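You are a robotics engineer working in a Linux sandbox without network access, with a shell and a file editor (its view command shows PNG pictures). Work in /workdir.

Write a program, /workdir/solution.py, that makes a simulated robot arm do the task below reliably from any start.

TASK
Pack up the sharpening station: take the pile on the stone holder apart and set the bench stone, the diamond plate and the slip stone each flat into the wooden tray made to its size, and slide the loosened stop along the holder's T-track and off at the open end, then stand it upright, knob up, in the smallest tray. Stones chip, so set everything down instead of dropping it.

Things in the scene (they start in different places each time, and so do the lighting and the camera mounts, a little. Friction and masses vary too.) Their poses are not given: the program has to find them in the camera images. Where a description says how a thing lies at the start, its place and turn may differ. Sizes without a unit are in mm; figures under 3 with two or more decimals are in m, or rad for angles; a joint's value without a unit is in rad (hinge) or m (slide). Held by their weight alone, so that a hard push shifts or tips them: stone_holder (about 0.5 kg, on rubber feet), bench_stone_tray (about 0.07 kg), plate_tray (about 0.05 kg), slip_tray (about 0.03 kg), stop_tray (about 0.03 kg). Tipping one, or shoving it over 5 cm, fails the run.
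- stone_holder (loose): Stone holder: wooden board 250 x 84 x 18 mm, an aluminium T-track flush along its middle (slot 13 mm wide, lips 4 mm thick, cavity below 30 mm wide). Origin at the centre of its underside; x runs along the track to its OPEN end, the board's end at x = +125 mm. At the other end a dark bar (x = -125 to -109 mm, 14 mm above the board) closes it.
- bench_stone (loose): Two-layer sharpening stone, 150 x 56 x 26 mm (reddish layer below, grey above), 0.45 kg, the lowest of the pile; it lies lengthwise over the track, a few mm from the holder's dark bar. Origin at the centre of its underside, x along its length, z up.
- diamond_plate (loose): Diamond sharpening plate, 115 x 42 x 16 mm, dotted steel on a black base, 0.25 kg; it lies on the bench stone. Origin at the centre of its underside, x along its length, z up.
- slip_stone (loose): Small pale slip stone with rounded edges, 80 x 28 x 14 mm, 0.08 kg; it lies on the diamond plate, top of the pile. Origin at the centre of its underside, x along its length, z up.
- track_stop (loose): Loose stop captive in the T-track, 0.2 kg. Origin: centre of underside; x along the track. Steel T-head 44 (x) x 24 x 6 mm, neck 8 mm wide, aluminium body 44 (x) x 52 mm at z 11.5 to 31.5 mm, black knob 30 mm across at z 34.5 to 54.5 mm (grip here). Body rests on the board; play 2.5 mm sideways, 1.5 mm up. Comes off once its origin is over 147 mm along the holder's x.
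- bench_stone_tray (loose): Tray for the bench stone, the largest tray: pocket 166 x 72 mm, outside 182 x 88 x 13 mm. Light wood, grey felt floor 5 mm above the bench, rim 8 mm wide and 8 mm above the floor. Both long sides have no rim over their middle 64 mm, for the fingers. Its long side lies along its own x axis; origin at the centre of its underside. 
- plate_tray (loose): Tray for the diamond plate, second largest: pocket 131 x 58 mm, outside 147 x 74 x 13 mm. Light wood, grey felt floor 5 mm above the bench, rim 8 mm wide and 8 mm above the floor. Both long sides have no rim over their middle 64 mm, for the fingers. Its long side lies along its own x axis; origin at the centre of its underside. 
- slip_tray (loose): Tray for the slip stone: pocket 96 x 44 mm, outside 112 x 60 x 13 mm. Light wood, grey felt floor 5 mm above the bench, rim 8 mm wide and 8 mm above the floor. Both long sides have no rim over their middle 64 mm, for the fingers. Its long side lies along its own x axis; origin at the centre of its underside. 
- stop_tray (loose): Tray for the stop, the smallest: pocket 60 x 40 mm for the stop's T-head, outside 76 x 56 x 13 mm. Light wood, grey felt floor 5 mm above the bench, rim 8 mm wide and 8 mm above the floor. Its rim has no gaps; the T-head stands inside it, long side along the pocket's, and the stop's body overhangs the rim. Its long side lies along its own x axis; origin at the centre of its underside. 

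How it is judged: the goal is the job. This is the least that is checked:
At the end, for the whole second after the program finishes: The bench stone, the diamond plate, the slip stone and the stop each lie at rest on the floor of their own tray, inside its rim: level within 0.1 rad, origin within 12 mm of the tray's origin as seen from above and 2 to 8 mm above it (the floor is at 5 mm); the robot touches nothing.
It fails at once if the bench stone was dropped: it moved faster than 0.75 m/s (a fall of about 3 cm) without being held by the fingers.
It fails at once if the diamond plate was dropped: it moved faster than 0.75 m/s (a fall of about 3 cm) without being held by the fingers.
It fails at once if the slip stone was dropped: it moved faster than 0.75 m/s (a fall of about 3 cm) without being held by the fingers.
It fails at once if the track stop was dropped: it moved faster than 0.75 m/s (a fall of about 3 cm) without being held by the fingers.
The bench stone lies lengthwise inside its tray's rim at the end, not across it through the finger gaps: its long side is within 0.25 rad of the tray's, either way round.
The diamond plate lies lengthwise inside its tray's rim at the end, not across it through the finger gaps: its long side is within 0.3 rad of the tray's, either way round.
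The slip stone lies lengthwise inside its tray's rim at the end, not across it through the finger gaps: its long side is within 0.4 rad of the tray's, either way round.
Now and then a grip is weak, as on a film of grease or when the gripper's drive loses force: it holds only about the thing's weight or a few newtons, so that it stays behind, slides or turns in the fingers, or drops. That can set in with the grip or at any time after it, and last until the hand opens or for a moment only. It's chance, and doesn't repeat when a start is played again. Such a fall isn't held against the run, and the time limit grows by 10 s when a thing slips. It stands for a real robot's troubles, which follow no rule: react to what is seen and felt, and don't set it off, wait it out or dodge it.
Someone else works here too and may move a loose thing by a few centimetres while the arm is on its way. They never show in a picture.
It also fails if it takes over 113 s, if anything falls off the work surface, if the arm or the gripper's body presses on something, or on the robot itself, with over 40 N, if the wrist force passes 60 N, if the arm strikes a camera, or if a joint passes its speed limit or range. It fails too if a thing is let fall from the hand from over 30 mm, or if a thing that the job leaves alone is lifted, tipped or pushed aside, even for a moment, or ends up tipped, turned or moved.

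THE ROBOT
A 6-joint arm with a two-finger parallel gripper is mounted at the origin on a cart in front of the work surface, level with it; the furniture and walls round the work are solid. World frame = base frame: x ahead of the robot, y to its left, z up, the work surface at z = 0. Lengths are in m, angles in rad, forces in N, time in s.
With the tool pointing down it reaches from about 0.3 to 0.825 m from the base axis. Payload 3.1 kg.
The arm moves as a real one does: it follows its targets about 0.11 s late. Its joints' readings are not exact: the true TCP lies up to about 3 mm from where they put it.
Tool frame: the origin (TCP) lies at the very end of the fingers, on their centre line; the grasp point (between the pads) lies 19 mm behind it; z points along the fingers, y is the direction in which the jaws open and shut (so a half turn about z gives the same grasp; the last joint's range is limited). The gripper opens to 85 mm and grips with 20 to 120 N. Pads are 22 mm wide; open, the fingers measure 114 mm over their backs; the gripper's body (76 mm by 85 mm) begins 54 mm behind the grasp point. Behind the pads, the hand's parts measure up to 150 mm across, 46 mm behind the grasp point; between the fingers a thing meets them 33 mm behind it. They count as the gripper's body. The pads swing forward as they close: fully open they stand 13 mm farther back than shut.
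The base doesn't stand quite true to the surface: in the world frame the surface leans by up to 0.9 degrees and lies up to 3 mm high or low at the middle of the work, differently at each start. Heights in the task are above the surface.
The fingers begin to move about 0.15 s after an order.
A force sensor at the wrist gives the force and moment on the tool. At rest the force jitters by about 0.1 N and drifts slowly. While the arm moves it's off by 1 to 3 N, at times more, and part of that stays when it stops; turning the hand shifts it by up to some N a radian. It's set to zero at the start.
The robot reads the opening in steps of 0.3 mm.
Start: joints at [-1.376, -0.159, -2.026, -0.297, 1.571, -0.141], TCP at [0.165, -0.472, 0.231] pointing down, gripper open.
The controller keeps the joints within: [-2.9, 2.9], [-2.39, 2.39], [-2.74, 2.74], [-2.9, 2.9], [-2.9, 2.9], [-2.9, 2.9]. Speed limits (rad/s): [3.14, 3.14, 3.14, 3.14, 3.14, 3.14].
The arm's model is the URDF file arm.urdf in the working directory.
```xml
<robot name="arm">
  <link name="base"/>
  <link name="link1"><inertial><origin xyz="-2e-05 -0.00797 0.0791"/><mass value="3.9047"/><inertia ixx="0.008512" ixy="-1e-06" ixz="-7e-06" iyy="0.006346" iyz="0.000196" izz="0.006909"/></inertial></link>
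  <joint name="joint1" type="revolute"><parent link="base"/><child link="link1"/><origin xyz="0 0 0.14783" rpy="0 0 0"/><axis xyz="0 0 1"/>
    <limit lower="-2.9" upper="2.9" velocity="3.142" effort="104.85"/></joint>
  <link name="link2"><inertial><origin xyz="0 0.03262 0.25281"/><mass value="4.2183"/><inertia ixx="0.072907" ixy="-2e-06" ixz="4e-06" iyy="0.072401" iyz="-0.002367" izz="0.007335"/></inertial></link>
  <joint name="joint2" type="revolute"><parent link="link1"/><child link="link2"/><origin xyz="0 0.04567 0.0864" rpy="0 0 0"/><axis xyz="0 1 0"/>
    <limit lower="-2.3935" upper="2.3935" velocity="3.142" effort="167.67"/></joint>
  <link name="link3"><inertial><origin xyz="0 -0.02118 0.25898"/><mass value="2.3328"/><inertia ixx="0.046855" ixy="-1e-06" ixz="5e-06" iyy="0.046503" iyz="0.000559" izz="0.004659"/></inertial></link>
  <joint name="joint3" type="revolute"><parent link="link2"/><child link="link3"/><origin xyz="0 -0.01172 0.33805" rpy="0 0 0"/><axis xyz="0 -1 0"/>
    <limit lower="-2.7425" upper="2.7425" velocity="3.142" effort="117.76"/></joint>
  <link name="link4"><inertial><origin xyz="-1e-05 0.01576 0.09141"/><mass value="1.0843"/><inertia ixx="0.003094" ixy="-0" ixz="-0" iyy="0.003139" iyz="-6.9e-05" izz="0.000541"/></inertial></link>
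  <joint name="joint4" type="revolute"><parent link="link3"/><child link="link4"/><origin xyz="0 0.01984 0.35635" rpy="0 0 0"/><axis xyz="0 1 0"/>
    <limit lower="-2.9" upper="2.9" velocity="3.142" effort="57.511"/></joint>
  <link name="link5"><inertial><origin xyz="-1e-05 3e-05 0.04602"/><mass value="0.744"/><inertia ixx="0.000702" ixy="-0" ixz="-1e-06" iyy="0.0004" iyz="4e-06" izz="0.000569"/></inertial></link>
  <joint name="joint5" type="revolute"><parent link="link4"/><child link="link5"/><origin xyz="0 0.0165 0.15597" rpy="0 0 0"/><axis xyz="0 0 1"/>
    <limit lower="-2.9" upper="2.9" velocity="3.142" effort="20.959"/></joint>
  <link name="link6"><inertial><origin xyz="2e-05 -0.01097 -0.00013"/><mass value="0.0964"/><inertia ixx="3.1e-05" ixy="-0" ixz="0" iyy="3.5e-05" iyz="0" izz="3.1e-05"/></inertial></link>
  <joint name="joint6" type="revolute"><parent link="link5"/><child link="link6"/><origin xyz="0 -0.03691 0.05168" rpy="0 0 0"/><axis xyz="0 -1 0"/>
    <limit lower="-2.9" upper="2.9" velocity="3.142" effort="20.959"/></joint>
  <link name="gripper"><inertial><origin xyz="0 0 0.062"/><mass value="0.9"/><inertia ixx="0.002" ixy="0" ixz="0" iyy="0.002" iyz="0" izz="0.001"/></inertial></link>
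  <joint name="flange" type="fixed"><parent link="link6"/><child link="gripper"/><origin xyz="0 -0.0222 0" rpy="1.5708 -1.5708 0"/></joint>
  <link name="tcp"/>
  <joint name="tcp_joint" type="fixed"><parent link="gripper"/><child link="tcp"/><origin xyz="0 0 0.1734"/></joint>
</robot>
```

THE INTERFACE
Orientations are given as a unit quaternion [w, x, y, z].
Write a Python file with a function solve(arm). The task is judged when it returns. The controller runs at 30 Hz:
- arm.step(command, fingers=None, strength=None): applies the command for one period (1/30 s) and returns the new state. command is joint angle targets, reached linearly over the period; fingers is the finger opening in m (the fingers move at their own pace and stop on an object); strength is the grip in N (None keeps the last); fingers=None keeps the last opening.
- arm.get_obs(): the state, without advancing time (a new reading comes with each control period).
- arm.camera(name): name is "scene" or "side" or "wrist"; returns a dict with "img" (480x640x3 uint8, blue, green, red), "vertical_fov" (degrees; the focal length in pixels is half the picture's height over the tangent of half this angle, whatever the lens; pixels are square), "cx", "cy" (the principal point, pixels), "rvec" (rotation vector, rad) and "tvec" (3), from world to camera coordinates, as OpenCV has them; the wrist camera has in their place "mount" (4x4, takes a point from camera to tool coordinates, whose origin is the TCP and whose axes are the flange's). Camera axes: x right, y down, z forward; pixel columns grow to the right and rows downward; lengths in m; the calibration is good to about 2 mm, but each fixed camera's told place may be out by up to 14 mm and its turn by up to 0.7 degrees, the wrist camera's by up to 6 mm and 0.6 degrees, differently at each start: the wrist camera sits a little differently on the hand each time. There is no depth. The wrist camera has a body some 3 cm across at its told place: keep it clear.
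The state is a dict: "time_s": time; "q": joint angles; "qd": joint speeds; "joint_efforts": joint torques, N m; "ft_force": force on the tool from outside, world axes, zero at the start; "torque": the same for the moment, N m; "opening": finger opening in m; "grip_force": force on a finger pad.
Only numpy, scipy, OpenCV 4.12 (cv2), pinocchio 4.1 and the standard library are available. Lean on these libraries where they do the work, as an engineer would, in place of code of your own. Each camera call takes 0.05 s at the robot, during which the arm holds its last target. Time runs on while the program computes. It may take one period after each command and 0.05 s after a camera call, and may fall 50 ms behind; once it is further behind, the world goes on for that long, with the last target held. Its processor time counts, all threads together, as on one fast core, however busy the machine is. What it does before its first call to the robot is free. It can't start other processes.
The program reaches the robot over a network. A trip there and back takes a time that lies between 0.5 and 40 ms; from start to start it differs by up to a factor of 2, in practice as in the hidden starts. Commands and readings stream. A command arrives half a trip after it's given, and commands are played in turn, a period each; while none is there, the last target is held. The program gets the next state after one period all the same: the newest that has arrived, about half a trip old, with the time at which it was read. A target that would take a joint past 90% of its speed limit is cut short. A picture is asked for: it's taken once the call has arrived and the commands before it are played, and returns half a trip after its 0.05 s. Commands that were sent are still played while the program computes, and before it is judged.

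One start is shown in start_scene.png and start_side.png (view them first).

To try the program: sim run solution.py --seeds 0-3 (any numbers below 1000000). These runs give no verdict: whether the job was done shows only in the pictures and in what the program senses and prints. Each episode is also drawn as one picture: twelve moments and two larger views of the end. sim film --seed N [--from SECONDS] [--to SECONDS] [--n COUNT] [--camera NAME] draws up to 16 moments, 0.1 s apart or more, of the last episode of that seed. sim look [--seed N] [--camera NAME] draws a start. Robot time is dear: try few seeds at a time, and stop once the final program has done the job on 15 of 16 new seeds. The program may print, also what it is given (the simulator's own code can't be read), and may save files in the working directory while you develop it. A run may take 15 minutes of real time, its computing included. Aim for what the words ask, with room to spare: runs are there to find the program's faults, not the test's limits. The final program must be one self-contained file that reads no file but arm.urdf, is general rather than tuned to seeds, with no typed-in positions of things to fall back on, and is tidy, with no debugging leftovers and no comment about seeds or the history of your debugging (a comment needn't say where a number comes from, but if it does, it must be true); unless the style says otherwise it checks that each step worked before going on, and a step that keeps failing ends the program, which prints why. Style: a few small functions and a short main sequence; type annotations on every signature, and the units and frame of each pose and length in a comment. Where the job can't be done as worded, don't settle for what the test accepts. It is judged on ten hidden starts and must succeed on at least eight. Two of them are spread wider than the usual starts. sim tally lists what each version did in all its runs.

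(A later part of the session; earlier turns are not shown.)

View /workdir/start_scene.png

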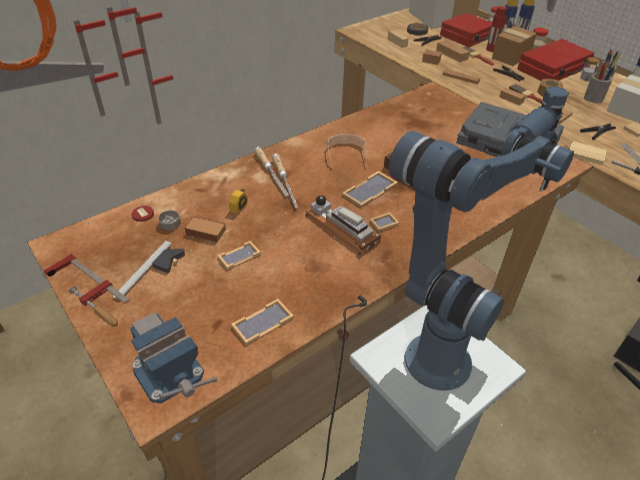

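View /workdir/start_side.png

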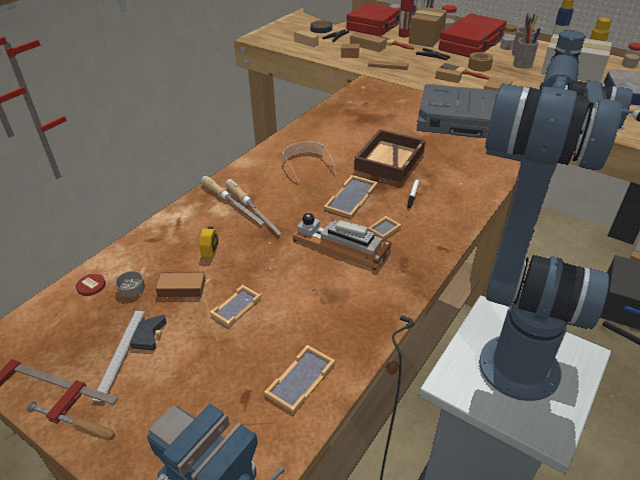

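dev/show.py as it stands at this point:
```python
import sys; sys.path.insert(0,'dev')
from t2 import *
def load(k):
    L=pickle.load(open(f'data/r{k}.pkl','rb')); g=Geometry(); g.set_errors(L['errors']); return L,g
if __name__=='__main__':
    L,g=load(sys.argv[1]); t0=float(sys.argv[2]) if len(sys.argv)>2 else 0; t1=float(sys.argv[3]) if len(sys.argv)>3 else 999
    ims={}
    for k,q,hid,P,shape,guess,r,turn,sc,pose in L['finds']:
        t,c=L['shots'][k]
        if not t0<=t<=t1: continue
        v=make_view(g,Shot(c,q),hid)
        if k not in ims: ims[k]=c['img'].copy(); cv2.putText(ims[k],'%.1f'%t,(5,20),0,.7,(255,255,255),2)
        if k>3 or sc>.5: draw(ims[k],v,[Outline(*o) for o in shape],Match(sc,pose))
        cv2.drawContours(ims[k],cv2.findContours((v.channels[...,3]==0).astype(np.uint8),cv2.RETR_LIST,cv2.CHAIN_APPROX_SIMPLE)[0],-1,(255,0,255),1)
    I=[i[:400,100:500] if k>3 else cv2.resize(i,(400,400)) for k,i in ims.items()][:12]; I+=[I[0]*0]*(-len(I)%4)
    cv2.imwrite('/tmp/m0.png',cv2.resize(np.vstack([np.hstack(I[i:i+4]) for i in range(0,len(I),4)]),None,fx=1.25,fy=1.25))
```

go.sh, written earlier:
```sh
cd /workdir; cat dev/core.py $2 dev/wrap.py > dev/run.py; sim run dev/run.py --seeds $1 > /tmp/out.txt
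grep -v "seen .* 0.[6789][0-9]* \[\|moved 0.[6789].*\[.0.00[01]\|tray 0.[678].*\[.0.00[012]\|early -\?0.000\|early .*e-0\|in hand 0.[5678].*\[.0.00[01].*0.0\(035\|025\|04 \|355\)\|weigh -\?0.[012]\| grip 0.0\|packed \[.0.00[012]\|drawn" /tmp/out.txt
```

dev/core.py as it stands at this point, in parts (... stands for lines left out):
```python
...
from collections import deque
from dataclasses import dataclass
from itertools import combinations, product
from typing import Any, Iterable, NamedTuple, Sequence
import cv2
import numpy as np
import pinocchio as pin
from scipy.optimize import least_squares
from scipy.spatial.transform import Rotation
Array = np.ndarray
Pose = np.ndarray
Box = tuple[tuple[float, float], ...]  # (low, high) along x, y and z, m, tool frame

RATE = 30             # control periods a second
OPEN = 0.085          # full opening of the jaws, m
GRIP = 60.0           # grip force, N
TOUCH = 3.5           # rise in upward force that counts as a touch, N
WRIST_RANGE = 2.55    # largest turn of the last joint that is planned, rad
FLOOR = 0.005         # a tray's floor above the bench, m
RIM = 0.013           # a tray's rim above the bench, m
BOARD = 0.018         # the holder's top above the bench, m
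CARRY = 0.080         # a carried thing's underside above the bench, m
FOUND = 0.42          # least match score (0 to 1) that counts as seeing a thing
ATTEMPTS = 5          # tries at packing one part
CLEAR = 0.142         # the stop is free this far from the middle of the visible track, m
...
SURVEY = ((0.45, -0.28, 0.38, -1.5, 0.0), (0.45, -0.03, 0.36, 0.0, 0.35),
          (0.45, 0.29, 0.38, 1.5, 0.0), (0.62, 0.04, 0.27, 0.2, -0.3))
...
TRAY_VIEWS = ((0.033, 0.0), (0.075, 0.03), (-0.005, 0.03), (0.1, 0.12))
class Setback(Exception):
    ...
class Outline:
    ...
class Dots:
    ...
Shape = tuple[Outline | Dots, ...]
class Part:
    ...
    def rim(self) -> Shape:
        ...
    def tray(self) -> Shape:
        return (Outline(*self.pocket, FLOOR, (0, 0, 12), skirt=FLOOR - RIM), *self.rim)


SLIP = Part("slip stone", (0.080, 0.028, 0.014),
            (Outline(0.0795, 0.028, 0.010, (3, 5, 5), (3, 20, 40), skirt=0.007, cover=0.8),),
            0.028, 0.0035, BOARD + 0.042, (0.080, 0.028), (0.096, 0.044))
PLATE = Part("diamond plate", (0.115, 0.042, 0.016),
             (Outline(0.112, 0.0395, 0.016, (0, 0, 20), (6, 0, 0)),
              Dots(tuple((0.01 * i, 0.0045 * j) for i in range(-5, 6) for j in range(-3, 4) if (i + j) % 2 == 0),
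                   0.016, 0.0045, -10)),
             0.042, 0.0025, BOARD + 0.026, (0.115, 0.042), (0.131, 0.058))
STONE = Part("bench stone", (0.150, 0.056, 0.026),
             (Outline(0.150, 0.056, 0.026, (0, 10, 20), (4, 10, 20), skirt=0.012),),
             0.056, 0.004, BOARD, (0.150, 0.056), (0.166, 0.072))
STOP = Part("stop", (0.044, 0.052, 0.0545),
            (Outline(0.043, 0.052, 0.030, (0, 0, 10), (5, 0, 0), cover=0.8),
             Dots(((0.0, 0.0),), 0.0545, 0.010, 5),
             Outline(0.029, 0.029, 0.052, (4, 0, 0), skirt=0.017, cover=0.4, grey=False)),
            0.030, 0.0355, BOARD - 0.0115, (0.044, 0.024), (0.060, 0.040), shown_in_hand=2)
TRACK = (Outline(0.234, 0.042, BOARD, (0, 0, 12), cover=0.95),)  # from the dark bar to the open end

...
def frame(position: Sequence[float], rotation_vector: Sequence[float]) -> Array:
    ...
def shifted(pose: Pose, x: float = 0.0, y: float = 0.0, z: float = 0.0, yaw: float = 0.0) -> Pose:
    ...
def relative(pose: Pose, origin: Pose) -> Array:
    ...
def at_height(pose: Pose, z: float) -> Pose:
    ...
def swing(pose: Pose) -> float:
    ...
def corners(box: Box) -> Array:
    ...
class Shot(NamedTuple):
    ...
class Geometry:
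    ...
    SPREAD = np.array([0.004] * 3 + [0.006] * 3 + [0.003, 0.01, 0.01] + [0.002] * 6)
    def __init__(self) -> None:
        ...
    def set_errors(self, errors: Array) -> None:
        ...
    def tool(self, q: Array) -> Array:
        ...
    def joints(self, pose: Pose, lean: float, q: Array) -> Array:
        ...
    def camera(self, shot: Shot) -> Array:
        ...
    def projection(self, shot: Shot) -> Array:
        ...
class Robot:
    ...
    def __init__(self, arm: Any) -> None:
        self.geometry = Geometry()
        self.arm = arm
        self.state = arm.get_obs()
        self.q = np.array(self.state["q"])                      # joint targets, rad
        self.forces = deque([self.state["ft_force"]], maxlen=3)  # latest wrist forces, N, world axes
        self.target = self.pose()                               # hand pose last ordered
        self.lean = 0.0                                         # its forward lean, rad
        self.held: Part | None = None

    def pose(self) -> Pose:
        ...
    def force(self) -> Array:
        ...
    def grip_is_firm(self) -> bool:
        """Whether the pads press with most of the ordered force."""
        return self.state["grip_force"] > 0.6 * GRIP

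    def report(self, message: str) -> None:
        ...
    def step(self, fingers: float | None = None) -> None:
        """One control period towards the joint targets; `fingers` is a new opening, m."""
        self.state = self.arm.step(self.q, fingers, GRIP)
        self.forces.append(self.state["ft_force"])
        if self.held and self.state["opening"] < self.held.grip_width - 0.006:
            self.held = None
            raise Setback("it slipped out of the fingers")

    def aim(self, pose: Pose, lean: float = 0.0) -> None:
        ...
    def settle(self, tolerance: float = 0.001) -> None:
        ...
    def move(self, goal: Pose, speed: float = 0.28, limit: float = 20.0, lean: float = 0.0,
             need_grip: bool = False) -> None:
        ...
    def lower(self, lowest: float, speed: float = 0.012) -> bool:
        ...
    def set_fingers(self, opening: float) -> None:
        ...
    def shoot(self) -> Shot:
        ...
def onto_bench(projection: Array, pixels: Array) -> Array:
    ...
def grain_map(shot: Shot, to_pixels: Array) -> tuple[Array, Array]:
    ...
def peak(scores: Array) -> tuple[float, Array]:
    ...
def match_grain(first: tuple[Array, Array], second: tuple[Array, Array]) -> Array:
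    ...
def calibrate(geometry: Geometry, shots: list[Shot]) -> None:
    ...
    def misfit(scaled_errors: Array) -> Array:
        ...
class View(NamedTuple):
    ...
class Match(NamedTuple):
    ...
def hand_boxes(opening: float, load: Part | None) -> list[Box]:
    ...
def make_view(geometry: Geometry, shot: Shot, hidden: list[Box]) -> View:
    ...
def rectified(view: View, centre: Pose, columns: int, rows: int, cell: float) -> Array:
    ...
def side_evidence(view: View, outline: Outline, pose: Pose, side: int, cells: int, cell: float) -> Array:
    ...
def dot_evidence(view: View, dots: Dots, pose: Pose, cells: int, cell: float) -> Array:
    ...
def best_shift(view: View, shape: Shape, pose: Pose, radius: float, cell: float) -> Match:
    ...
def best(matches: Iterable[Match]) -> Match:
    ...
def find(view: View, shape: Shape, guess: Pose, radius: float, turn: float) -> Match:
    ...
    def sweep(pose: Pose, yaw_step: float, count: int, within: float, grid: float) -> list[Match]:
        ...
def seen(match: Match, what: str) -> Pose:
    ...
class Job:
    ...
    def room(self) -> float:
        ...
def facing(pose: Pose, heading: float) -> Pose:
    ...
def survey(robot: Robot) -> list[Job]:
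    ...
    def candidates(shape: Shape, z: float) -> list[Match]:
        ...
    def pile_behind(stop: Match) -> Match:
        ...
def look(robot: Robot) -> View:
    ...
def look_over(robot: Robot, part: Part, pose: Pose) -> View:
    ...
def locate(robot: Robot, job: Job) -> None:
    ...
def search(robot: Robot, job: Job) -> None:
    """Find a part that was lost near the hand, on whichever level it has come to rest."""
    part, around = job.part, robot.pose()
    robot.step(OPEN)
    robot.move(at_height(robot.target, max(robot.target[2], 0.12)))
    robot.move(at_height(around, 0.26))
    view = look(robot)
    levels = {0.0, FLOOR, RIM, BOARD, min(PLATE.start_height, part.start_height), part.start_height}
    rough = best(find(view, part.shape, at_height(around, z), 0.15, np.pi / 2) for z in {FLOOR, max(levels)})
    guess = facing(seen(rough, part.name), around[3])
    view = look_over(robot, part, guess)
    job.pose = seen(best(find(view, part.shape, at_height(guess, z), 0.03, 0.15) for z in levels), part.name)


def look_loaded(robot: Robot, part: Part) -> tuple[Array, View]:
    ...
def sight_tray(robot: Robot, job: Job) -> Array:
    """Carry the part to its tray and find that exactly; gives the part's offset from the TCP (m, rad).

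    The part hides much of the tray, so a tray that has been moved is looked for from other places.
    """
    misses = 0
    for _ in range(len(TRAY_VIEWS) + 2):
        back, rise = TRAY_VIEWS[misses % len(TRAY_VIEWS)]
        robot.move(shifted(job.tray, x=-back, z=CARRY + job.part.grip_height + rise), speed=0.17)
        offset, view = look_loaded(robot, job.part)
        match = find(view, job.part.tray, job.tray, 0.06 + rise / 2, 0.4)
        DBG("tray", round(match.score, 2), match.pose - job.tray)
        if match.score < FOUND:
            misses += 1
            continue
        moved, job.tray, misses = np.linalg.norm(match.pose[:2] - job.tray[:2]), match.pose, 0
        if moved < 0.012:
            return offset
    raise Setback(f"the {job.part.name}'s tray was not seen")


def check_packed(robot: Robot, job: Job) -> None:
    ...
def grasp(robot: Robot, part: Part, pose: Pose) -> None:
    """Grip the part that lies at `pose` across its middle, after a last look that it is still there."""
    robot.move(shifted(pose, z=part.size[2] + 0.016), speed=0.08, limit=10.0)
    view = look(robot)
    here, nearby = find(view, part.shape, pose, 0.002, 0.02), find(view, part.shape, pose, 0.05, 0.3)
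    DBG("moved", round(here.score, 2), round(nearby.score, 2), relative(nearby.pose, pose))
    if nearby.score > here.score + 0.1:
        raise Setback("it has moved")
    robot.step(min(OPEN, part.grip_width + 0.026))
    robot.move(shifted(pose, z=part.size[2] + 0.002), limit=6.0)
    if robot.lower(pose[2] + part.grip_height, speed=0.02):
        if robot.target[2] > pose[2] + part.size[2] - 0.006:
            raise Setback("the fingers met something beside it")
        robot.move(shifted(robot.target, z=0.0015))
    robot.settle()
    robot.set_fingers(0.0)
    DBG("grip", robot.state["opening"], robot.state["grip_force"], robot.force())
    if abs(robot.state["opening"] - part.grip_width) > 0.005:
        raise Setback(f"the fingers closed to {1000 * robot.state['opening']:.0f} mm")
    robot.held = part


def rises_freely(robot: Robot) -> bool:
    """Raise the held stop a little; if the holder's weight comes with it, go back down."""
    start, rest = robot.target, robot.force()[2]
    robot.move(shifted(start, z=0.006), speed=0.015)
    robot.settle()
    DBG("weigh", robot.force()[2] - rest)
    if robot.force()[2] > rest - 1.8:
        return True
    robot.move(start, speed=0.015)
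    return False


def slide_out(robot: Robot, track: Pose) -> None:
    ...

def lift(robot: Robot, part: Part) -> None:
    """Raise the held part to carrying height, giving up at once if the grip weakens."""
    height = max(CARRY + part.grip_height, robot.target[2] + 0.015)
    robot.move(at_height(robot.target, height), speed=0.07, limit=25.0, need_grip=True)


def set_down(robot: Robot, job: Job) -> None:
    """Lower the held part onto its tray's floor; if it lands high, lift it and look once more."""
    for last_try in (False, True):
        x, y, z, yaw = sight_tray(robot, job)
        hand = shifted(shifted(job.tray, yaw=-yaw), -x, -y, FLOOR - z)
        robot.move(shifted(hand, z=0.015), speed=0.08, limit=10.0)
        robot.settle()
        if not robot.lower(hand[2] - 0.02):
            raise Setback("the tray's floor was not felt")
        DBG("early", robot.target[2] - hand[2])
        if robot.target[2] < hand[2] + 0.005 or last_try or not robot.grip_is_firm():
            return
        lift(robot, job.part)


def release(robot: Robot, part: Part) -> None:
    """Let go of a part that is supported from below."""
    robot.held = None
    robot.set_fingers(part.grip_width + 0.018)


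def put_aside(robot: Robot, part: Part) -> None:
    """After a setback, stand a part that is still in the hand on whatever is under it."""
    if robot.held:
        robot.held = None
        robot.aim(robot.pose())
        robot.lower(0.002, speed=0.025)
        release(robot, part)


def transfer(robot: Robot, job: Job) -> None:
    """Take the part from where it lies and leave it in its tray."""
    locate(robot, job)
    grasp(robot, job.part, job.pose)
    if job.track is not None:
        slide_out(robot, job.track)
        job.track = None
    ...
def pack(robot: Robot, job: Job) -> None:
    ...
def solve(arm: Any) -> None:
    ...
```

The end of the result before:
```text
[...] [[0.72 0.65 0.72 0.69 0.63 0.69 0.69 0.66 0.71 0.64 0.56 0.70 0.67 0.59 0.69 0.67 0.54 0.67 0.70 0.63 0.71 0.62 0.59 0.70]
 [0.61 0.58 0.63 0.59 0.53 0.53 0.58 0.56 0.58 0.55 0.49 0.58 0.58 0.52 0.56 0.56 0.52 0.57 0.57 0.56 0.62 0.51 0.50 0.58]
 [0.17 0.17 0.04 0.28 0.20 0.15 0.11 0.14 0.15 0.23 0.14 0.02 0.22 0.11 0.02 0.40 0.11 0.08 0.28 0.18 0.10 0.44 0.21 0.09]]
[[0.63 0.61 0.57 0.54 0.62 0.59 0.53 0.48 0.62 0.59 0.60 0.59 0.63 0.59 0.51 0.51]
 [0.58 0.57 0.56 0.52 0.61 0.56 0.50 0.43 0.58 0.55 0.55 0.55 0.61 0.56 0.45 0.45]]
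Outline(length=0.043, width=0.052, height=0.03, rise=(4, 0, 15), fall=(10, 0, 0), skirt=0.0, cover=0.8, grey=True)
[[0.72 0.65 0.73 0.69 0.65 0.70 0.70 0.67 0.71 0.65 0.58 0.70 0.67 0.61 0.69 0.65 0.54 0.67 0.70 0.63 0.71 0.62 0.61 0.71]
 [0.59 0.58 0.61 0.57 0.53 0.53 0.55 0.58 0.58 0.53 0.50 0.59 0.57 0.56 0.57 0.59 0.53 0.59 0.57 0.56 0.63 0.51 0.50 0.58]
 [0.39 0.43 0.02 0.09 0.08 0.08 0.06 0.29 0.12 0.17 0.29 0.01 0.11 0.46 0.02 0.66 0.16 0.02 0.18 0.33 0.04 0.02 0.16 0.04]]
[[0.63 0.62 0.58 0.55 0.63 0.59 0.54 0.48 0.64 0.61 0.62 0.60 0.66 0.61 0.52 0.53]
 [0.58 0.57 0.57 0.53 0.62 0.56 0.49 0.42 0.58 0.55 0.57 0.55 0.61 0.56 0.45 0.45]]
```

```bash
cd /workdir; sed -i 's/(0, 0, 10), (5, 0, 0), cover=0.8/(3, 0, 10), (7, 0, 0), cover=0.8/' dev/core.py
cat > dev/drop.py <<'E'
import random
_sight=sight_tray; _step=Robot.step; PLAN={}; T=[None]
def sight_tray(robot,job):
    if not PLAN:
        r=random.Random(int(abs(job.tray[0])*1e3)); PLAN.update({n:r.randint(15,50) for n in r.sample(['slip stone','diamond plate','bench stone','stop'],2)})
    if PLAN.get(job.part.name): T[0]=PLAN[job.part.name]; PLAN[job.part.name]=0
    return _sight(robot,job)
def step(s,fingers=None):
    if T[0] is not None and s.held:
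        T[0]-=1
        if T[0]==0: fingers=s.held.grip_width+.004; DBG('DROP',s.held.name,s.pose())
        if T[0]==-6: fingers=0.; T[0]=None
    _step(s,fingers)
Robot.step=step
E
bash dev/go.sh 20-22 dev/drop.py
```

```text
seed 20: ran (86.53 s, 7.75 s of it while the program computed)
  peaks (forces smoothed over 0.04 s; joint_speed as a share of its limit): {'wrist_N': 8.8, 'joint_speed': 0.72}; upsets: ['bench_stone_tray was moved 26 mm at 18.3 s']
  printed:
    cal 487 0.12 [ -0.3   0.2   1.7   4.6   2.2   4.8   1.1  -9.2 -10.3   0.   -0.4  -0.2   0.6  -0.7   0.2]
       18.6 DROP slip stone [ 0.5287 -0.242   0.0872  1.2981]
       19.1 in hand 0.48 [ 0.0164 -0.0019 -0.0135 -0.0283] 0.0
     19.4 s  slip stone: it slipped out of the fingers
       24.8 moved 0.62 0.62 [-0.0021  0.      0.     -0.0047]
       28.0 in hand 0.65 [ 0.0012  0.     -0.0085 -0.0047] 59.373119473457336
       28.0 tray 0.65 [ 0.     -0.0001  0.      0.0117]
       30.6 early 0.0029530930515037183
     32.2 s  the slip stone is in its tray, 6 mm clear of the rim
       40.4 in hand 0.72 [ 0.     -0.0004 -0.0025  0.    ] 62.79885292053223
     44.8 s  the diamond plate is in its tray, 6 mm clear of the rim
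       53.7 tray 0.52 [-0.0214  0.0158  0.      0.0294]
     59.2 s  the bench stone is in its tray, 7 mm clear of the rim
       62.8 moved 0.57 0.57 [-0.0005 -0.0001  0.     -0.0262]
       66.9 in hand 0.55 [ 0.     -0.     -0.0355 -0.0087] 60.35930156707764
       70.1 DROP stop [ 0.6287  0.0241  0.1182 -0.6178]
     70.6 s  stop: it slipped out of the fingers
       75.4 moved 0.58 0.58 [-0.0005 -0.0002  0.     -0.0087]
     85.1 s  the stop is in its tray, 7 mm clear of the rim
    log 16
seed 21: ran (86.05 s, 7.37 s of it while the program computed)
  peaks (forces smoothed over 0.04 s; joint_speed as a share of its limit): {'wrist_N': 7.32, 'joint_speed': 0.73}
  printed:
    cal 389 0.11 [ 1.   1.2  1.6 -2.2 -6.7  2.5  1.6 -6.5 12.3 -0.   0.2 -0.3  0.6 -0.6  0.3]
       18.7 tray 0.65 [-0.      0.0005  0.     -0.0078]
       21.7 early -0.002744432377943905
     23.3 s  the slip stone is in its tray, 5 mm clear of the rim
     35.7 s  the diamond plate is in its tray, 5 mm clear of the rim
       42.7 DROP bench stone [ 0.5159  0.0442  0.0861 -0.3693]
     43.2 s  bench stone: it slipped out of the fingers
       53.5 tray 0.71 [0.0001 0.0001 0.     0.0068]
       56.4 early 0.0043507992736704915
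     58.0 s  the bench stone is in its tray, 4 mm clear of the rim
       69.1 DROP stop [ 0.6289  0.0506  0.117  -0.3327]
     69.5 s  stop: it slipped out of the fingers
     84.6 s  the stop is in its tray, 7 mm clear of the rim
    log 17
seed 22: ran (81.03 s, 8.16 s of it while the program computed)
  peaks (forces smoothed over 0.04 s; joint_speed as a share of its limit): {'wrist_N': 13.19, 'joint_speed': 0.72}
  printed:
    cal 341 0.12 [ 0.2 -2.1 -2.5 -4.9 -3.6  7.  -1.5 -4.   5.  -0.   0.5 -0.1  0.8 -1.1  0.4]
     24.6 s  the slip stone is in its tray, 7 mm clear of the rim
       31.9 DROP diamond plate [ 0.62   -0.2217  0.0865  1.0938]
     32.4 s  diamond plate: it slipped out of the fingers
       38.1 moved 0.74 0.74 [0.0017 0.0001 0.     0.0033]
       44.1 early 0.007075297897932696
       45.8 tray 0.72 [0.0004 0.0003 0.     0.0057]
       48.7 early 0.006640484988476909
       50.2 packed [-0.0048  0.0021  0.005   0.    ]
     50.3 s  the diamond plate is in its tray, 3 mm clear of the rim
     63.4 s  the bench stone is in its tray, 7 mm clear of the rim
       74.6 DROP stop [ 0.5846  0.2433  0.1188 -1.0146]
     75.1 s  stop: it slipped out of the fingers
       76.6 seen stop 0.32 [ 0.4546  0.4402  0.005  -2.5175]
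     76.7 s  stop: the stop was not seen (best score 0.32)
       77.5 seen stop 0.32 [ 0.4543  0.4401  0.005  -2.535 ]
     77.6 s  stop: the stop was not seen (best score 0.32)
       78.5 seen stop 0.31 [ 0.4567  0.432   0.018  -2.5509]
     78.6 s  stop: the stop was not seen (best score 0.31)
       79.4 seen stop 0.32 [ 0.4566  0.4319  0.018  -2.5509]
     79.5 s  stop: the stop was not seen (best score 0.32)
     79.5 s  giving up: the stop was not packed in 5 attempts
    log 15
3 run
```

```bash
cd /workdir; python3 - <<'E'
import sys; sys.path.insert(0,'dev')
from show import *
I=[]
for r,ts in ((16,(21,23,72)),(17,(45,47,71)),(15,(34,36,76.5))):
    L,g=load(r)
    for t in ts:
        k=min(range(len(L['shots'])),key=lambda k:abs(L['shots'][k][0]-t)); im=L['shots'][k][1]['img'].copy()
        F=[f for f in L['finds'] if f[0]==k];f=max(F,key=lambda f:f[8]); draw(im,View(None,f[3],None),[Outline(*o) for o in f[4]],Match(f[8],f[9]));print(r,t,[(f[9][2],round(f[8],2)) for f in F])
        I.append(im)
cv2.imwrite('/tmp/m0.png',np.vstack([np.hstack(I[i:i+3]) for i in (0,3,6)]))
E
ls pics | tail -5; grep drawn /tmp/out.txt
```

View /tmp/m0.png

```text
16 21 [(np.float64(0.06), 0.67), (np.float64(0.005), 0.72)]
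16 23 [(np.float64(0.0), 0.58), (np.float64(0.044), 0.65), (np.float64(0.06), 0.54), (np.float64(0.013), 0.75), (np.float64(0.005), 0.67), (np.float64(0.018), 0.74)]
16 72 [(np.float64(0.018), 0.66), (np.float64(0.005), 0.68)]
17 45 [(np.float64(0.018), 0.67), (np.float64(0.005), 0.86)]
17 47 [(np.float64(0.005), 0.8)]
17 71 [(np.float64(0.018), 0.69), (np.float64(0.005), 0.72)]
15 34 [(np.float64(0.044), 0.33), (np.float64(0.005), 0.64)]
15 36 [(np.float64(0.0), 0.53), (np.float64(0.044), 0.39), (np.float64(0.013), 0.76), (np.float64(0.005), 0.58), (np.float64(0.018), 0.72)]
15 76.5 [(np.float64(0.018), 0.32), (np.float64(0.005), 0.32)]
look_5.png
look_6.png
look_7.png
look_8.png
look_9.png
seed 20 drawn, picture: /workdir/pics/film_19_20.png
seed 21 drawn, picture: /workdir/pics/film_19_21.png
seed 22 drawn, picture: /workdir/pics/film_19_22.png
```

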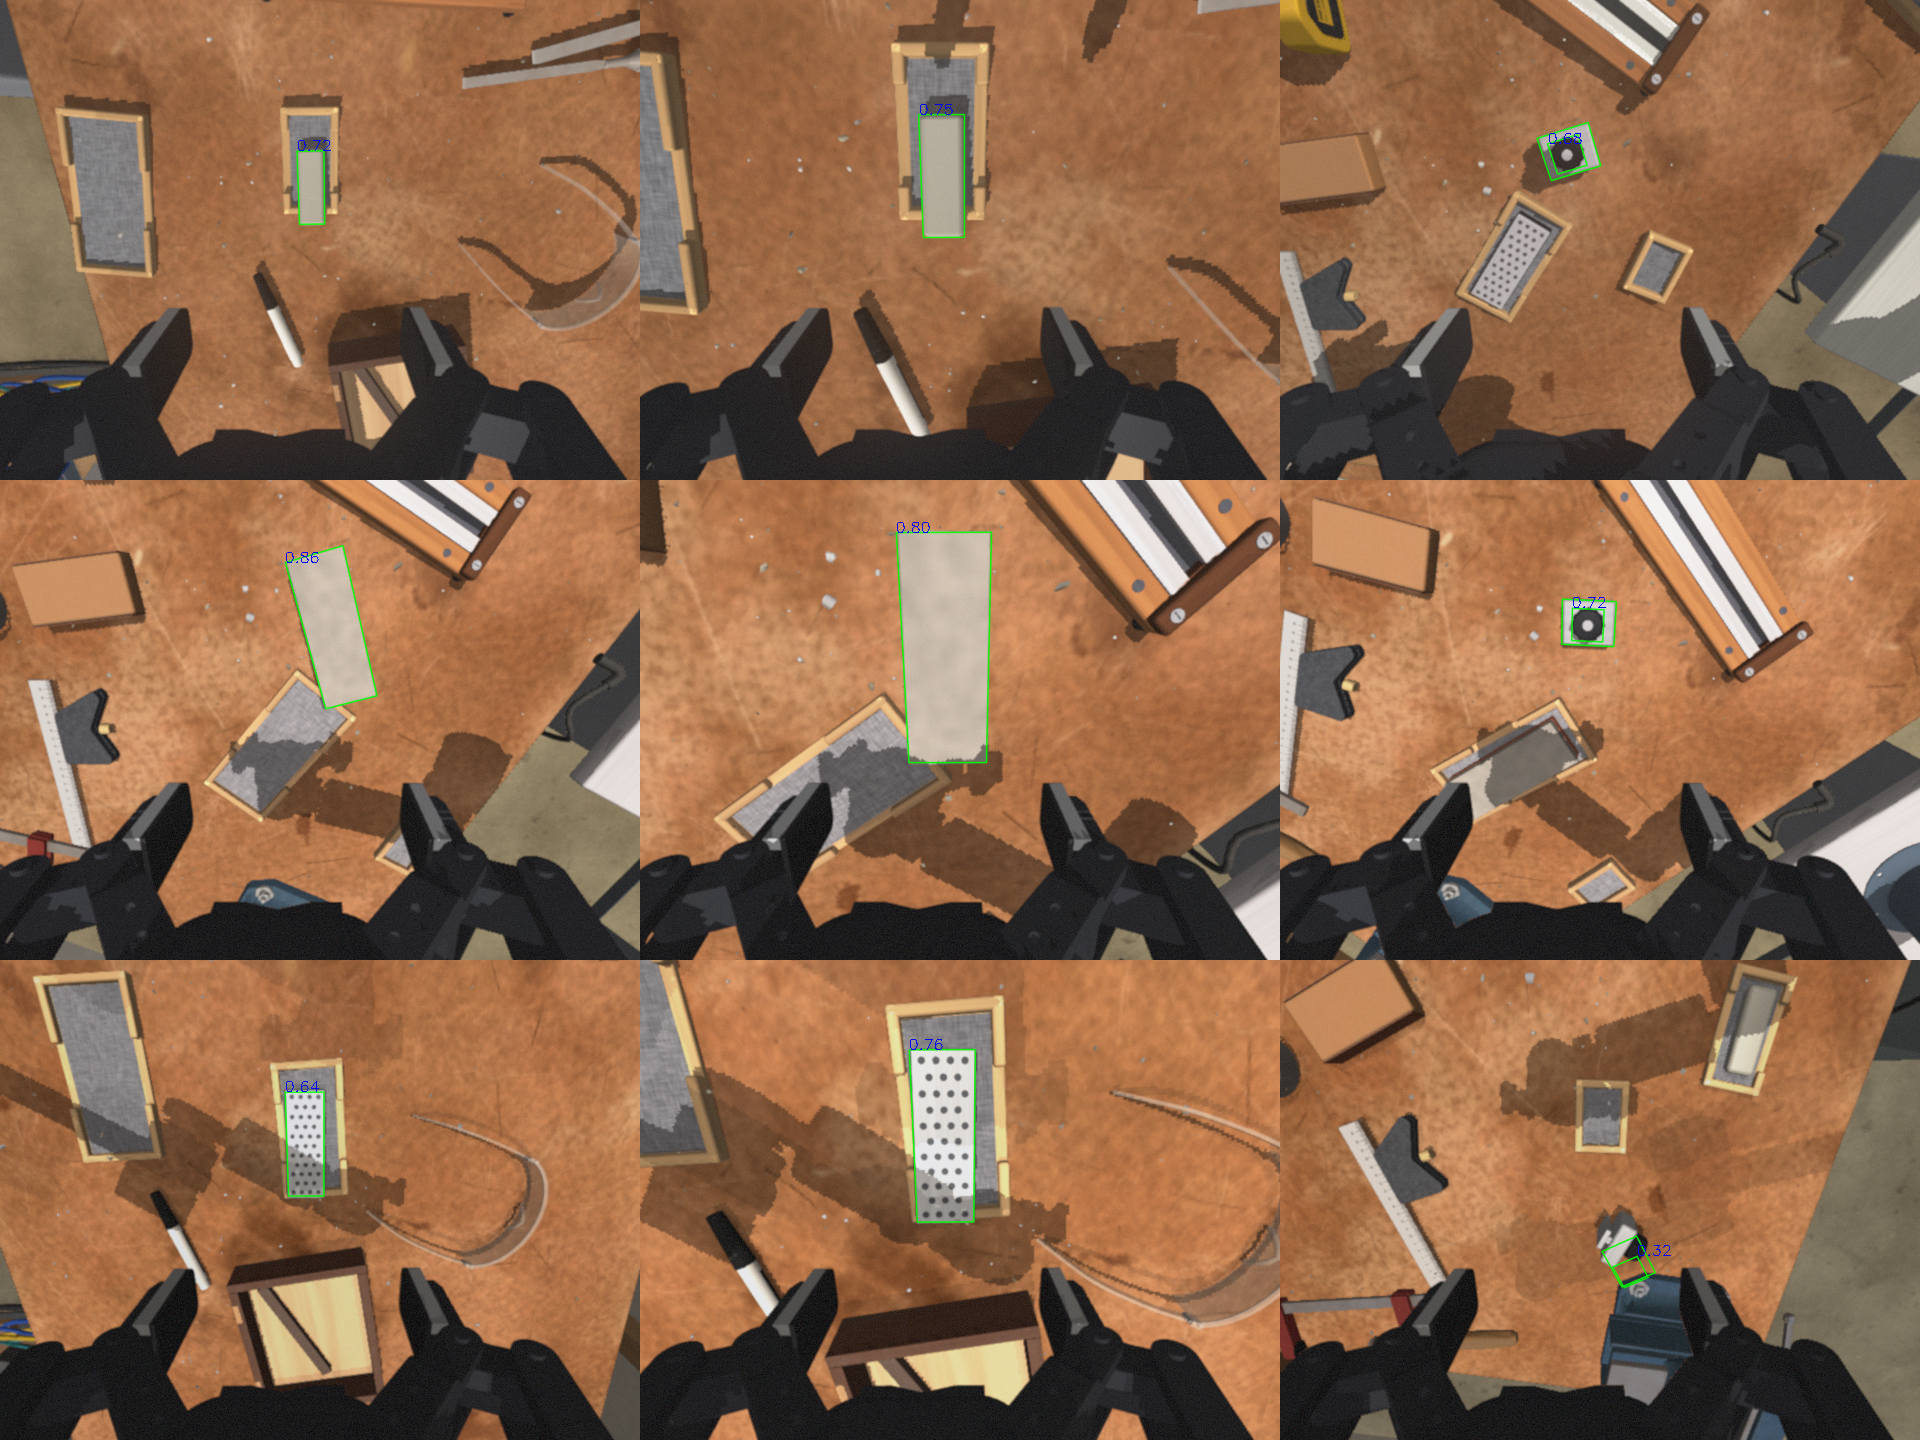

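```bash
cd /workdir; python3 - <<'E'
s=open('dev/core.py').read()
def rep(a,b):
    global s
    assert a in s,a
    s=s.replace(a,b)
rep("self.arm.step(self.q, fingers, GRIP)","self.arm.step(self.q, fingers, self.strength)")
rep("        self.held: Part | None = None\n","        self.strength = GRIP                                    # grip force ordered, N\n        self.held: Part | None = None\n")
rep("0.6 * GRIP","0.6 * self.strength")
rep("TOUCH = 3.5 ","LOOSE = 20.0          # grip force that lets a tilted stone pivot in the pads, N\nTOUCH = 3.5 ")
rep("rise), speed=0.17)","rise), speed=0.14)")
a=s.index("def set_down(");b=s.index("def put_aside")
s=s[:a]+'''def set_down(robot: Robot, job: Job) -> None:
    """Lower the held part onto its tray's floor.

    If it lands high, the tray may have been moved, so the part is lifted for another look.
    If it lands high again it hangs tilted, and is pressed flat in a loose grip.
    """
    for attempt in range(2):
        if attempt:
            lift(robot, job.part)
        x, y, z, yaw = sight_tray(robot, job)
        hand = shifted(shifted(job.tray, yaw=-yaw), -x, -y, FLOOR - z)
        robot.move(shifted(hand, z=0.015), speed=0.08, limit=10.0)
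        robot.settle()
        if not robot.lower(hand[2] - 0.02):
            raise Setback("the tray's floor was not felt")
        DBG("early", robot.target[2] - hand[2])
        if robot.target[2] < hand[2] + 0.005 or not robot.grip_is_firm():
            return
    robot.strength = LOOSE
    robot.set_fingers(0.0)
    robot.lower(hand[2])
    DBG("pivot", robot.target[2] - hand[2])


def release(robot: Robot, part: Part) -> None:
    """Let go of a part that is supported from below."""
    robot.held = None
    robot.set_fingers(part.grip_width + 0.018)
    robot.strength = GRIP


'''+s[b:]
a=s.index("    part, around = job.part, robot.pose()");b=s.index("    guess = facing(seen(rough")
s=s[:a]+'''    part, around = job.part, robot.pose()
    levels = {0.0, FLOOR, RIM, BOARD, min(PLATE.start_height, part.start_height), part.start_height}
    robot.set_fingers(OPEN)
    robot.move(at_height(robot.target, max(robot.target[2], 0.12)))
    for height, radius in ((0.26, 0.15), (0.38, 0.25)):
        robot.move(at_height(around, height))
        view = look(robot)
        rough = best(find(view, part.shape, at_height(around, z), radius, np.pi / 2) for z in (FLOOR, max(levels)))
        if rough.score > FOUND + 0.15:
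            break
'''+s[b:]
rep("""    robot.set_fingers(part.grip_width + 0.018)
    robot.strength = GRIP
""","""    robot.set_fingers(part.grip_width + 0.018)
""")
rep("""    robot.settle()
    robot.set_fingers(0.0)
    DBG("grip\"""","""    robot.settle()
    robot.strength = GRIP
    robot.set_fingers(0.0)
    DBG("grip\"""")
open('dev/core.py','w').write(s)
E
sed -i 's/r.randint(15,50)/r.randint(18,60)/' dev/drop.py; bash dev/go.sh 22-24 dev/drop.py
```

```text
seed 22: ran (95.38 s, 8.07 s of it while the program computed)
  peaks (forces smoothed over 0.04 s; joint_speed as a share of its limit): {'wrist_N': 13.17, 'joint_speed': 0.72}
  printed:
    cal 341 0.12 [ 0.2 -2.1 -2.5 -4.9 -3.6  7.  -1.5 -4.   5.  -0.   0.5 -0.1  0.8 -1.1  0.4]
     24.8 s  the slip stone is in its tray, 7 mm clear of the rim
       32.6 DROP diamond plate [ 0.6259 -0.2702  0.0868  1.2825]
     33.1 s  diamond plate: it slipped out of the fingers
       43.2 in hand 0.78 [ 0.0025 -0.0006 -0.0025 -0.0033] 60.62935668043792
       45.5 early 0.006272421658760728
       50.3 early 0.006064213719443643
       51.2 pivot 0.0
     52.9 s  the diamond plate is in its tray, 6 mm clear of the rim
     66.3 s  the bench stone is in its tray, 7 mm clear of the rim
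       74.1 in hand 0.58 [-0.      0.0004 -0.0355  0.0087] 60.650514364242554
       77.4 DROP stop [ 0.671   0.1401  0.1176 -0.4855]
     77.9 s  stop: it slipped out of the fingers
     94.0 s  the stop is in its tray, 8 mm clear of the rim
    log 19
seed 23: ran (92.39 s, 8.44 s of it while the program computed)
  peaks (forces smoothed over 0.04 s; joint_speed as a share of its limit): {'wrist_N': 24.18, 'joint_speed': 0.72}; upsets: ['bench_stone_tray was moved 27 mm at 64.2 s']
  printed:
    cal 433 0.11 [-0.2 -2.   3.7  4.4 -2.9 -1.3  2.8 -7.7 -6.5 -0.   0.4 -0.1  0.5 -0.5 -0.1]
       19.5 DROP slip stone [ 0.5375  0.2526  0.0835 -1.396 ]
     19.9 s  slip stone: it slipped out of the fingers
       26.3 moved 0.58 0.58 [-0.0018  0.      0.      0.0283]
       29.5 in hand 0.63 [-0.0002  0.0006 -0.0085  0.0047] 59.348323345184326
       32.0 early 0.0029439940547210212
     33.5 s  the slip stone is in its tray, 7 mm clear of the rim
       36.6 moved 0.67 0.67 [0.0006 0.0003 0.     0.    ]
       40.6 DROP diamond plate [ 0.4484  0.2266  0.0845 -0.8738]
     41.1 s  diamond plate: it slipped out of the fingers
       51.5 in hand 0.69 [-0.0015  0.0014 -0.0075 -0.0703] 59.47104237784515
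       51.5 tray 0.72 [-0.0071 -0.0022  0.      0.1689]
       54.5 early 0.0034009874307151314
     56.1 s  the diamond plate is in its tray, 6 mm clear of the rim
       66.0 in hand 0.71 [-0.      0.0004 -0.004  -0.005 ] 65.76174393296242
       66.0 tray 0.42 [0.0211 0.0168 0.     0.0158]
       67.1 tray 0.56 [0.0207 0.0173 0.     0.0113]
     72.9 s  the bench stone is in its tray, 7 mm clear of the rim
       80.9 in hand 0.46 [-0.0009 -0.0004 -0.0355  0.0523] 59.60473895072937
     90.9 s  the stop is in its tray, 7 mm clear of the rim
    log 18
seed 24: ran (100.45 s, 9.56 s of it while the program computed)
  peaks (forces smoothed over 0.04 s; joint_speed as a share of its limit): {'wrist_N': 11.4, 'joint_speed': 0.73}; upsets: ['bench_stone_tray was moved 35 mm at 16.8 s']
  printed:
    cal 281 0.15 [  3.    4.5  -2.2  -5.1   6.7   6.3   4.1  13.  -14.4   0.1  -4.2   0.4   1.3   2.5   0.2]
       19.5 DROP slip stone [ 0.5013 -0.0152  0.0868 -0.1105]
     20.0 s  slip stone: it slipped out of the fingers
     27.9 s  slip stone: the grip has weakened
       42.7 early 0.001278698106954206
     44.3 s  the slip stone is in its tray, 6 mm clear of the rim
     57.7 s  the diamond plate is in its tray, 6 mm clear of the rim
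       67.1 tray 0.73 [-0.0306 -0.0146  0.      0.0339]
       70.9 early 0.0017382309127223893
     72.6 s  the bench stone is in its tray, 7 mm clear of the rim
       83.8 DROP stop [ 0.5173 -0.2251  0.119   1.5334]
     84.3 s  stop: it slipped out of the fingers
       88.1 seen stop 0.34 [ 0.5134 -0.3129  0.018   1.5541]
     88.2 s  stop: the stop was not seen (best score 0.34)
       91.6 seen stop 0.36 [ 0.5137 -0.3167  0.005   1.6041]
     91.7 s  stop: the stop was not seen (best score 0.36)
       95.2 seen stop 0.36 [ 0.5138 -0.3124  0.018   1.5382]
     95.3 s  stop: the stop was not seen (best score 0.36)
       98.8 seen stop 0.34 [ 0.5137 -0.3125  0.018   1.539 ]
     98.8 s  stop: the stop was not seen (best score 0.34)
     98.8 s  giving up: the stop was not packed in 5 attempts
    log 20
3 run
```

```bash
cd /workdir; python3 - <<'E'
import sys; sys.path.insert(0,'dev')
from show import *
import core
L,g=load(18)
S=L['steps'];F=np.array([o['ft_force'] for q,f,o in S]);i=np.linalg.norm(F,axis=1).argmax();print(S[i][2]['time_s'],F[i])
om=core.match_grain
for r in (20,19,17,13,12):
    L,g=load(r);Q={f[0]:f[1] for f in L['finds']};shots=[Shot(L['shots'][k][1],Q[k]) for k in range(4)]
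    def mg(a,b): p=om(a,b);print(len(p),end=' ');return p
    core.match_grain=mg;calibrate(Geometry(),shots)
    for k in range(4):
        o=[o for q,f,o in L['steps'] if o['time_s']<=L['shots'][k][0]][-1];print('   qd',o['qd'],(Q[k]-o['q'])*1000)
    core.match_grain=om
    k=[k for k in Q if k>3][0];calibrate(Geometry(),shots+[Shot(L['shots'][k][1],Q[k])])
    g=Geometry();calibrate(g,shots);calibrate(g,shots)
L,g=load(20);cv2.imwrite('/tmp/m0.png',np.vstack([np.hstack([L['shots'][k][1]['img'] for k in ks]) for ks in((0,1,2),(3,4,-1))]))
E
```

View /tmp/m0.png

```text
49.0 [-7.4675 -5.0334 28.5235]
78 17 30 55 69 25 cal 281 0.15 [  3.    4.5  -2.2  -5.1   6.7   6.3   4.1  13.  -14.4   0.1  -4.2   0.4   1.3   2.5   0.2]
   qd [0.0052 0.0261 0.0319 0.013  0.0002 0.0199] [ 0.0408  0.8723  1.0585  0.378  -0.0065  0.5167]
   qd [ 0.0024 -0.0097 -0.0229 -0.0197 -0.0368 -0.0292] [-0.0419 -0.3223 -0.8687 -0.6648 -1.2677 -0.8261]
   qd [ 0.0095  0.0221  0.0316  0.0119 -0.0248 -0.022 ] [ 0.121   0.6269  0.9178  0.4003 -0.8122 -0.5379]
   qd [0.0053 0.0211 0.0431 0.021  0.014  0.0388] [0.3277 0.4113 1.1141 0.5647 0.4023 1.0486]
cal 359 0.17 [  2.3   4.7  -1.9  -4.4   7.6   4.9   3.2  13.9 -12.1   0.1  -2.3   0.1   1.8   2.7   0.2]
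cal 281 0.15 [  3.    4.5  -2.2  -5.1   6.7   6.3   4.1  13.  -14.4   0.1  -4.2   0.4   1.3   2.5   0.2]
cal 297 0.15 [  2.8   4.5  -2.   -5.1   6.9   5.7   3.8  13.5 -13.3  -0.   -3.1   0.7   1.6   2.6   0.2]
72 26 51 48 92 45 cal 341 0.12 [ 0.2 -2.1 -2.5 -4.9 -3.6  7.  -1.5 -4.   5.  -0.   0.5 -0.1  0.8 -1.1  0.4]
   qd [-0.0042  0.0338  0.045   0.0201 -0.0158  0.0328] [-0.0717  1.164   1.4366  0.5656 -0.4928  0.8486]
   qd [-0.0002 -0.0074 -0.024  -0.018   0.0407 -0.0309] [ 0.1272 -0.3293 -0.8619 -0.6639  1.685  -0.8332]
   qd [ 0.0071  0.0216  0.0314  0.0137 -0.0249 -0.0221] [ 0.0894  0.6273  0.9132  0.3993 -0.8334 -0.5371]
   qd [0.0069 0.0219 0.0434 0.0218 0.0184 0.0406] [0.096  0.4046 1.1108 0.5652 0.6533 1.0491]
cal 483 0.12 [ 0.1 -1.8 -2.  -4.5 -3.7  6.6 -1.1 -3.8  5.5 -0.   1.3  1.8  2.8 -1.1  0.4]
cal 341 0.12 [ 0.2 -2.1 -2.5 -4.9 -3.6  7.  -1.5 -4.   5.  -0.   0.5 -0.1  0.8 -1.1  0.4]
cal 353 0.12 [ 0.2 -2.1 -2.6 -5.  -3.6  6.9 -1.5 -3.9  5.  -0.   0.4 -0.1  0.8 -1.1  0.4]
89 24 59 75 93 42 cal 389 0.11 [ 1.   1.2  1.6 -2.2 -6.7  2.5  1.6 -6.5 12.3 -0.   0.2 -0.3  0.6 -0.6  0.3]
   qd [-0.0056  0.0322  0.0369  0.0157 -0.0188  0.0284] [-0.1456  0.9523  1.0129  0.4167 -0.5832  0.7062]
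   qd [ 0.0066 -0.0086 -0.0229 -0.0157  0.0447 -0.0267] [ 0.034  -0.2831 -0.7199 -0.5421  1.2987 -0.6754]
   qd [ 0.0148  0.031   0.0416  0.0175 -0.0309 -0.0314] [ 0.2245  0.7872  1.1314  0.4846 -0.9415 -0.7553]
   qd [0.0079 0.0176 0.0393 0.0202 0.0203 0.0369] [0.0238 0.3334 0.9843 0.5061 0.5896 0.9371]
cal 527 0.1 [ 1.2  1.2  1.8 -2.3 -7.   2.6  2.1 -6.6 12.3 -0.   0.2  0.8  1.6 -0.7  0.3]
cal 389 0.11 [ 1.   1.2  1.6 -2.2 -6.7  2.5  1.6 -6.5 12.3 -0.   0.2 -0.3  0.6 -0.6  0.3]
cal 373 0.09 [ 0.9  1.2  1.5 -2.2 -6.5  2.4  1.6 -6.5 12.4  0.   0.2 -0.4  0.5 -0.5  0.3]
97 30 60 64 90 48 cal 396 0.09 [ 1.9  2.7  4.7 -0.4 -4.1 -2.9  0.3 12.1 -2.9  0.   2.1 -0.7  0.3 -1.  -0.1]
   qd [0.0064 0.0327 0.0391 0.0183 0.0002 0.0328] [ 0.0365  1.1377  1.2224  0.5123 -0.1736  0.853 ]
   qd [-0.0014 -0.0039 -0.015  -0.0113  0.0298 -0.0119] [ 0.0393 -0.2284 -0.5573 -0.4059  1.428  -0.3669]
   qd [ 0.0094  0.0214  0.0307  0.0124 -0.0268 -0.0229] [ 0.1441  0.6214  0.9139  0.4053 -0.8301 -0.5366]
   qd [0.0057 0.0227 0.0435 0.0215 0.0153 0.0409] [0.3653 0.4141 1.1155 0.5618 0.3881 1.0488]
cal 504 0.09 [ 2.   2.6  4.8 -0.7 -4.3 -2.8  1.  12.  -3.2  0.   1.5  0.3  1.3 -1.1 -0.1]
cal 396 0.09 [ 1.9  2.7  4.7 -0.4 -4.1 -2.9  0.3 12.1 -2.9  0.   2.1 -0.7  0.3 -1.  -0.1]
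cal 384 0.08 [ 1.9  2.7  4.6 -0.5 -4.1 -2.9  0.5 12.1 -3.2  0.   1.7 -0.7  0.3 -1.  -0.1]
70 37 40 50 63 36 cal 303 0.11 [-1.7 -3.1  0.2 -2.9  3.7  3.3 -0.1 -5.7 -7.8 -0.   0.3 -0.2  0.6 -0.9  0.1]
   qd [-0.0009  0.0318  0.0355  0.0158 -0.0008  0.0292] [-0.0133  0.9542  1.0024  0.4165 -0.0069  0.6933]
   qd [-0.0035 -0.0063 -0.0221 -0.017   0.0392 -0.0266] [ 0.0088 -0.2516 -0.6664 -0.5077  1.3523 -0.6404]
   qd [ 0.0099  0.0306  0.0429  0.0164 -0.0324 -0.0311] [ 0.1354  0.7916  1.1348  0.4811 -0.9319 -0.7566]
   qd [0.0079 0.0186 0.0389 0.0186 0.027  0.0361] [0.0091 0.3283 0.9382 0.4779 0.4801 0.8908]
cal 424 0.11 [-1.5 -2.9  0.7 -2.8  3.4  3.4  0.5 -5.7 -7.6 -0.   0.6  1.8  2.5 -1.   0.1]
cal 303 0.11 [-1.7 -3.1  0.2 -2.9  3.7  3.3 -0.1 -5.7 -7.8 -0.   0.3 -0.2  0.6 -0.9  0.1]
cal 304 0.11 [-1.8 -3.1  0.3 -2.9  3.8  3.  -0.1 -5.6 -7.5 -0.   0.3 -0.3  0.8 -0.8  0.1]
```

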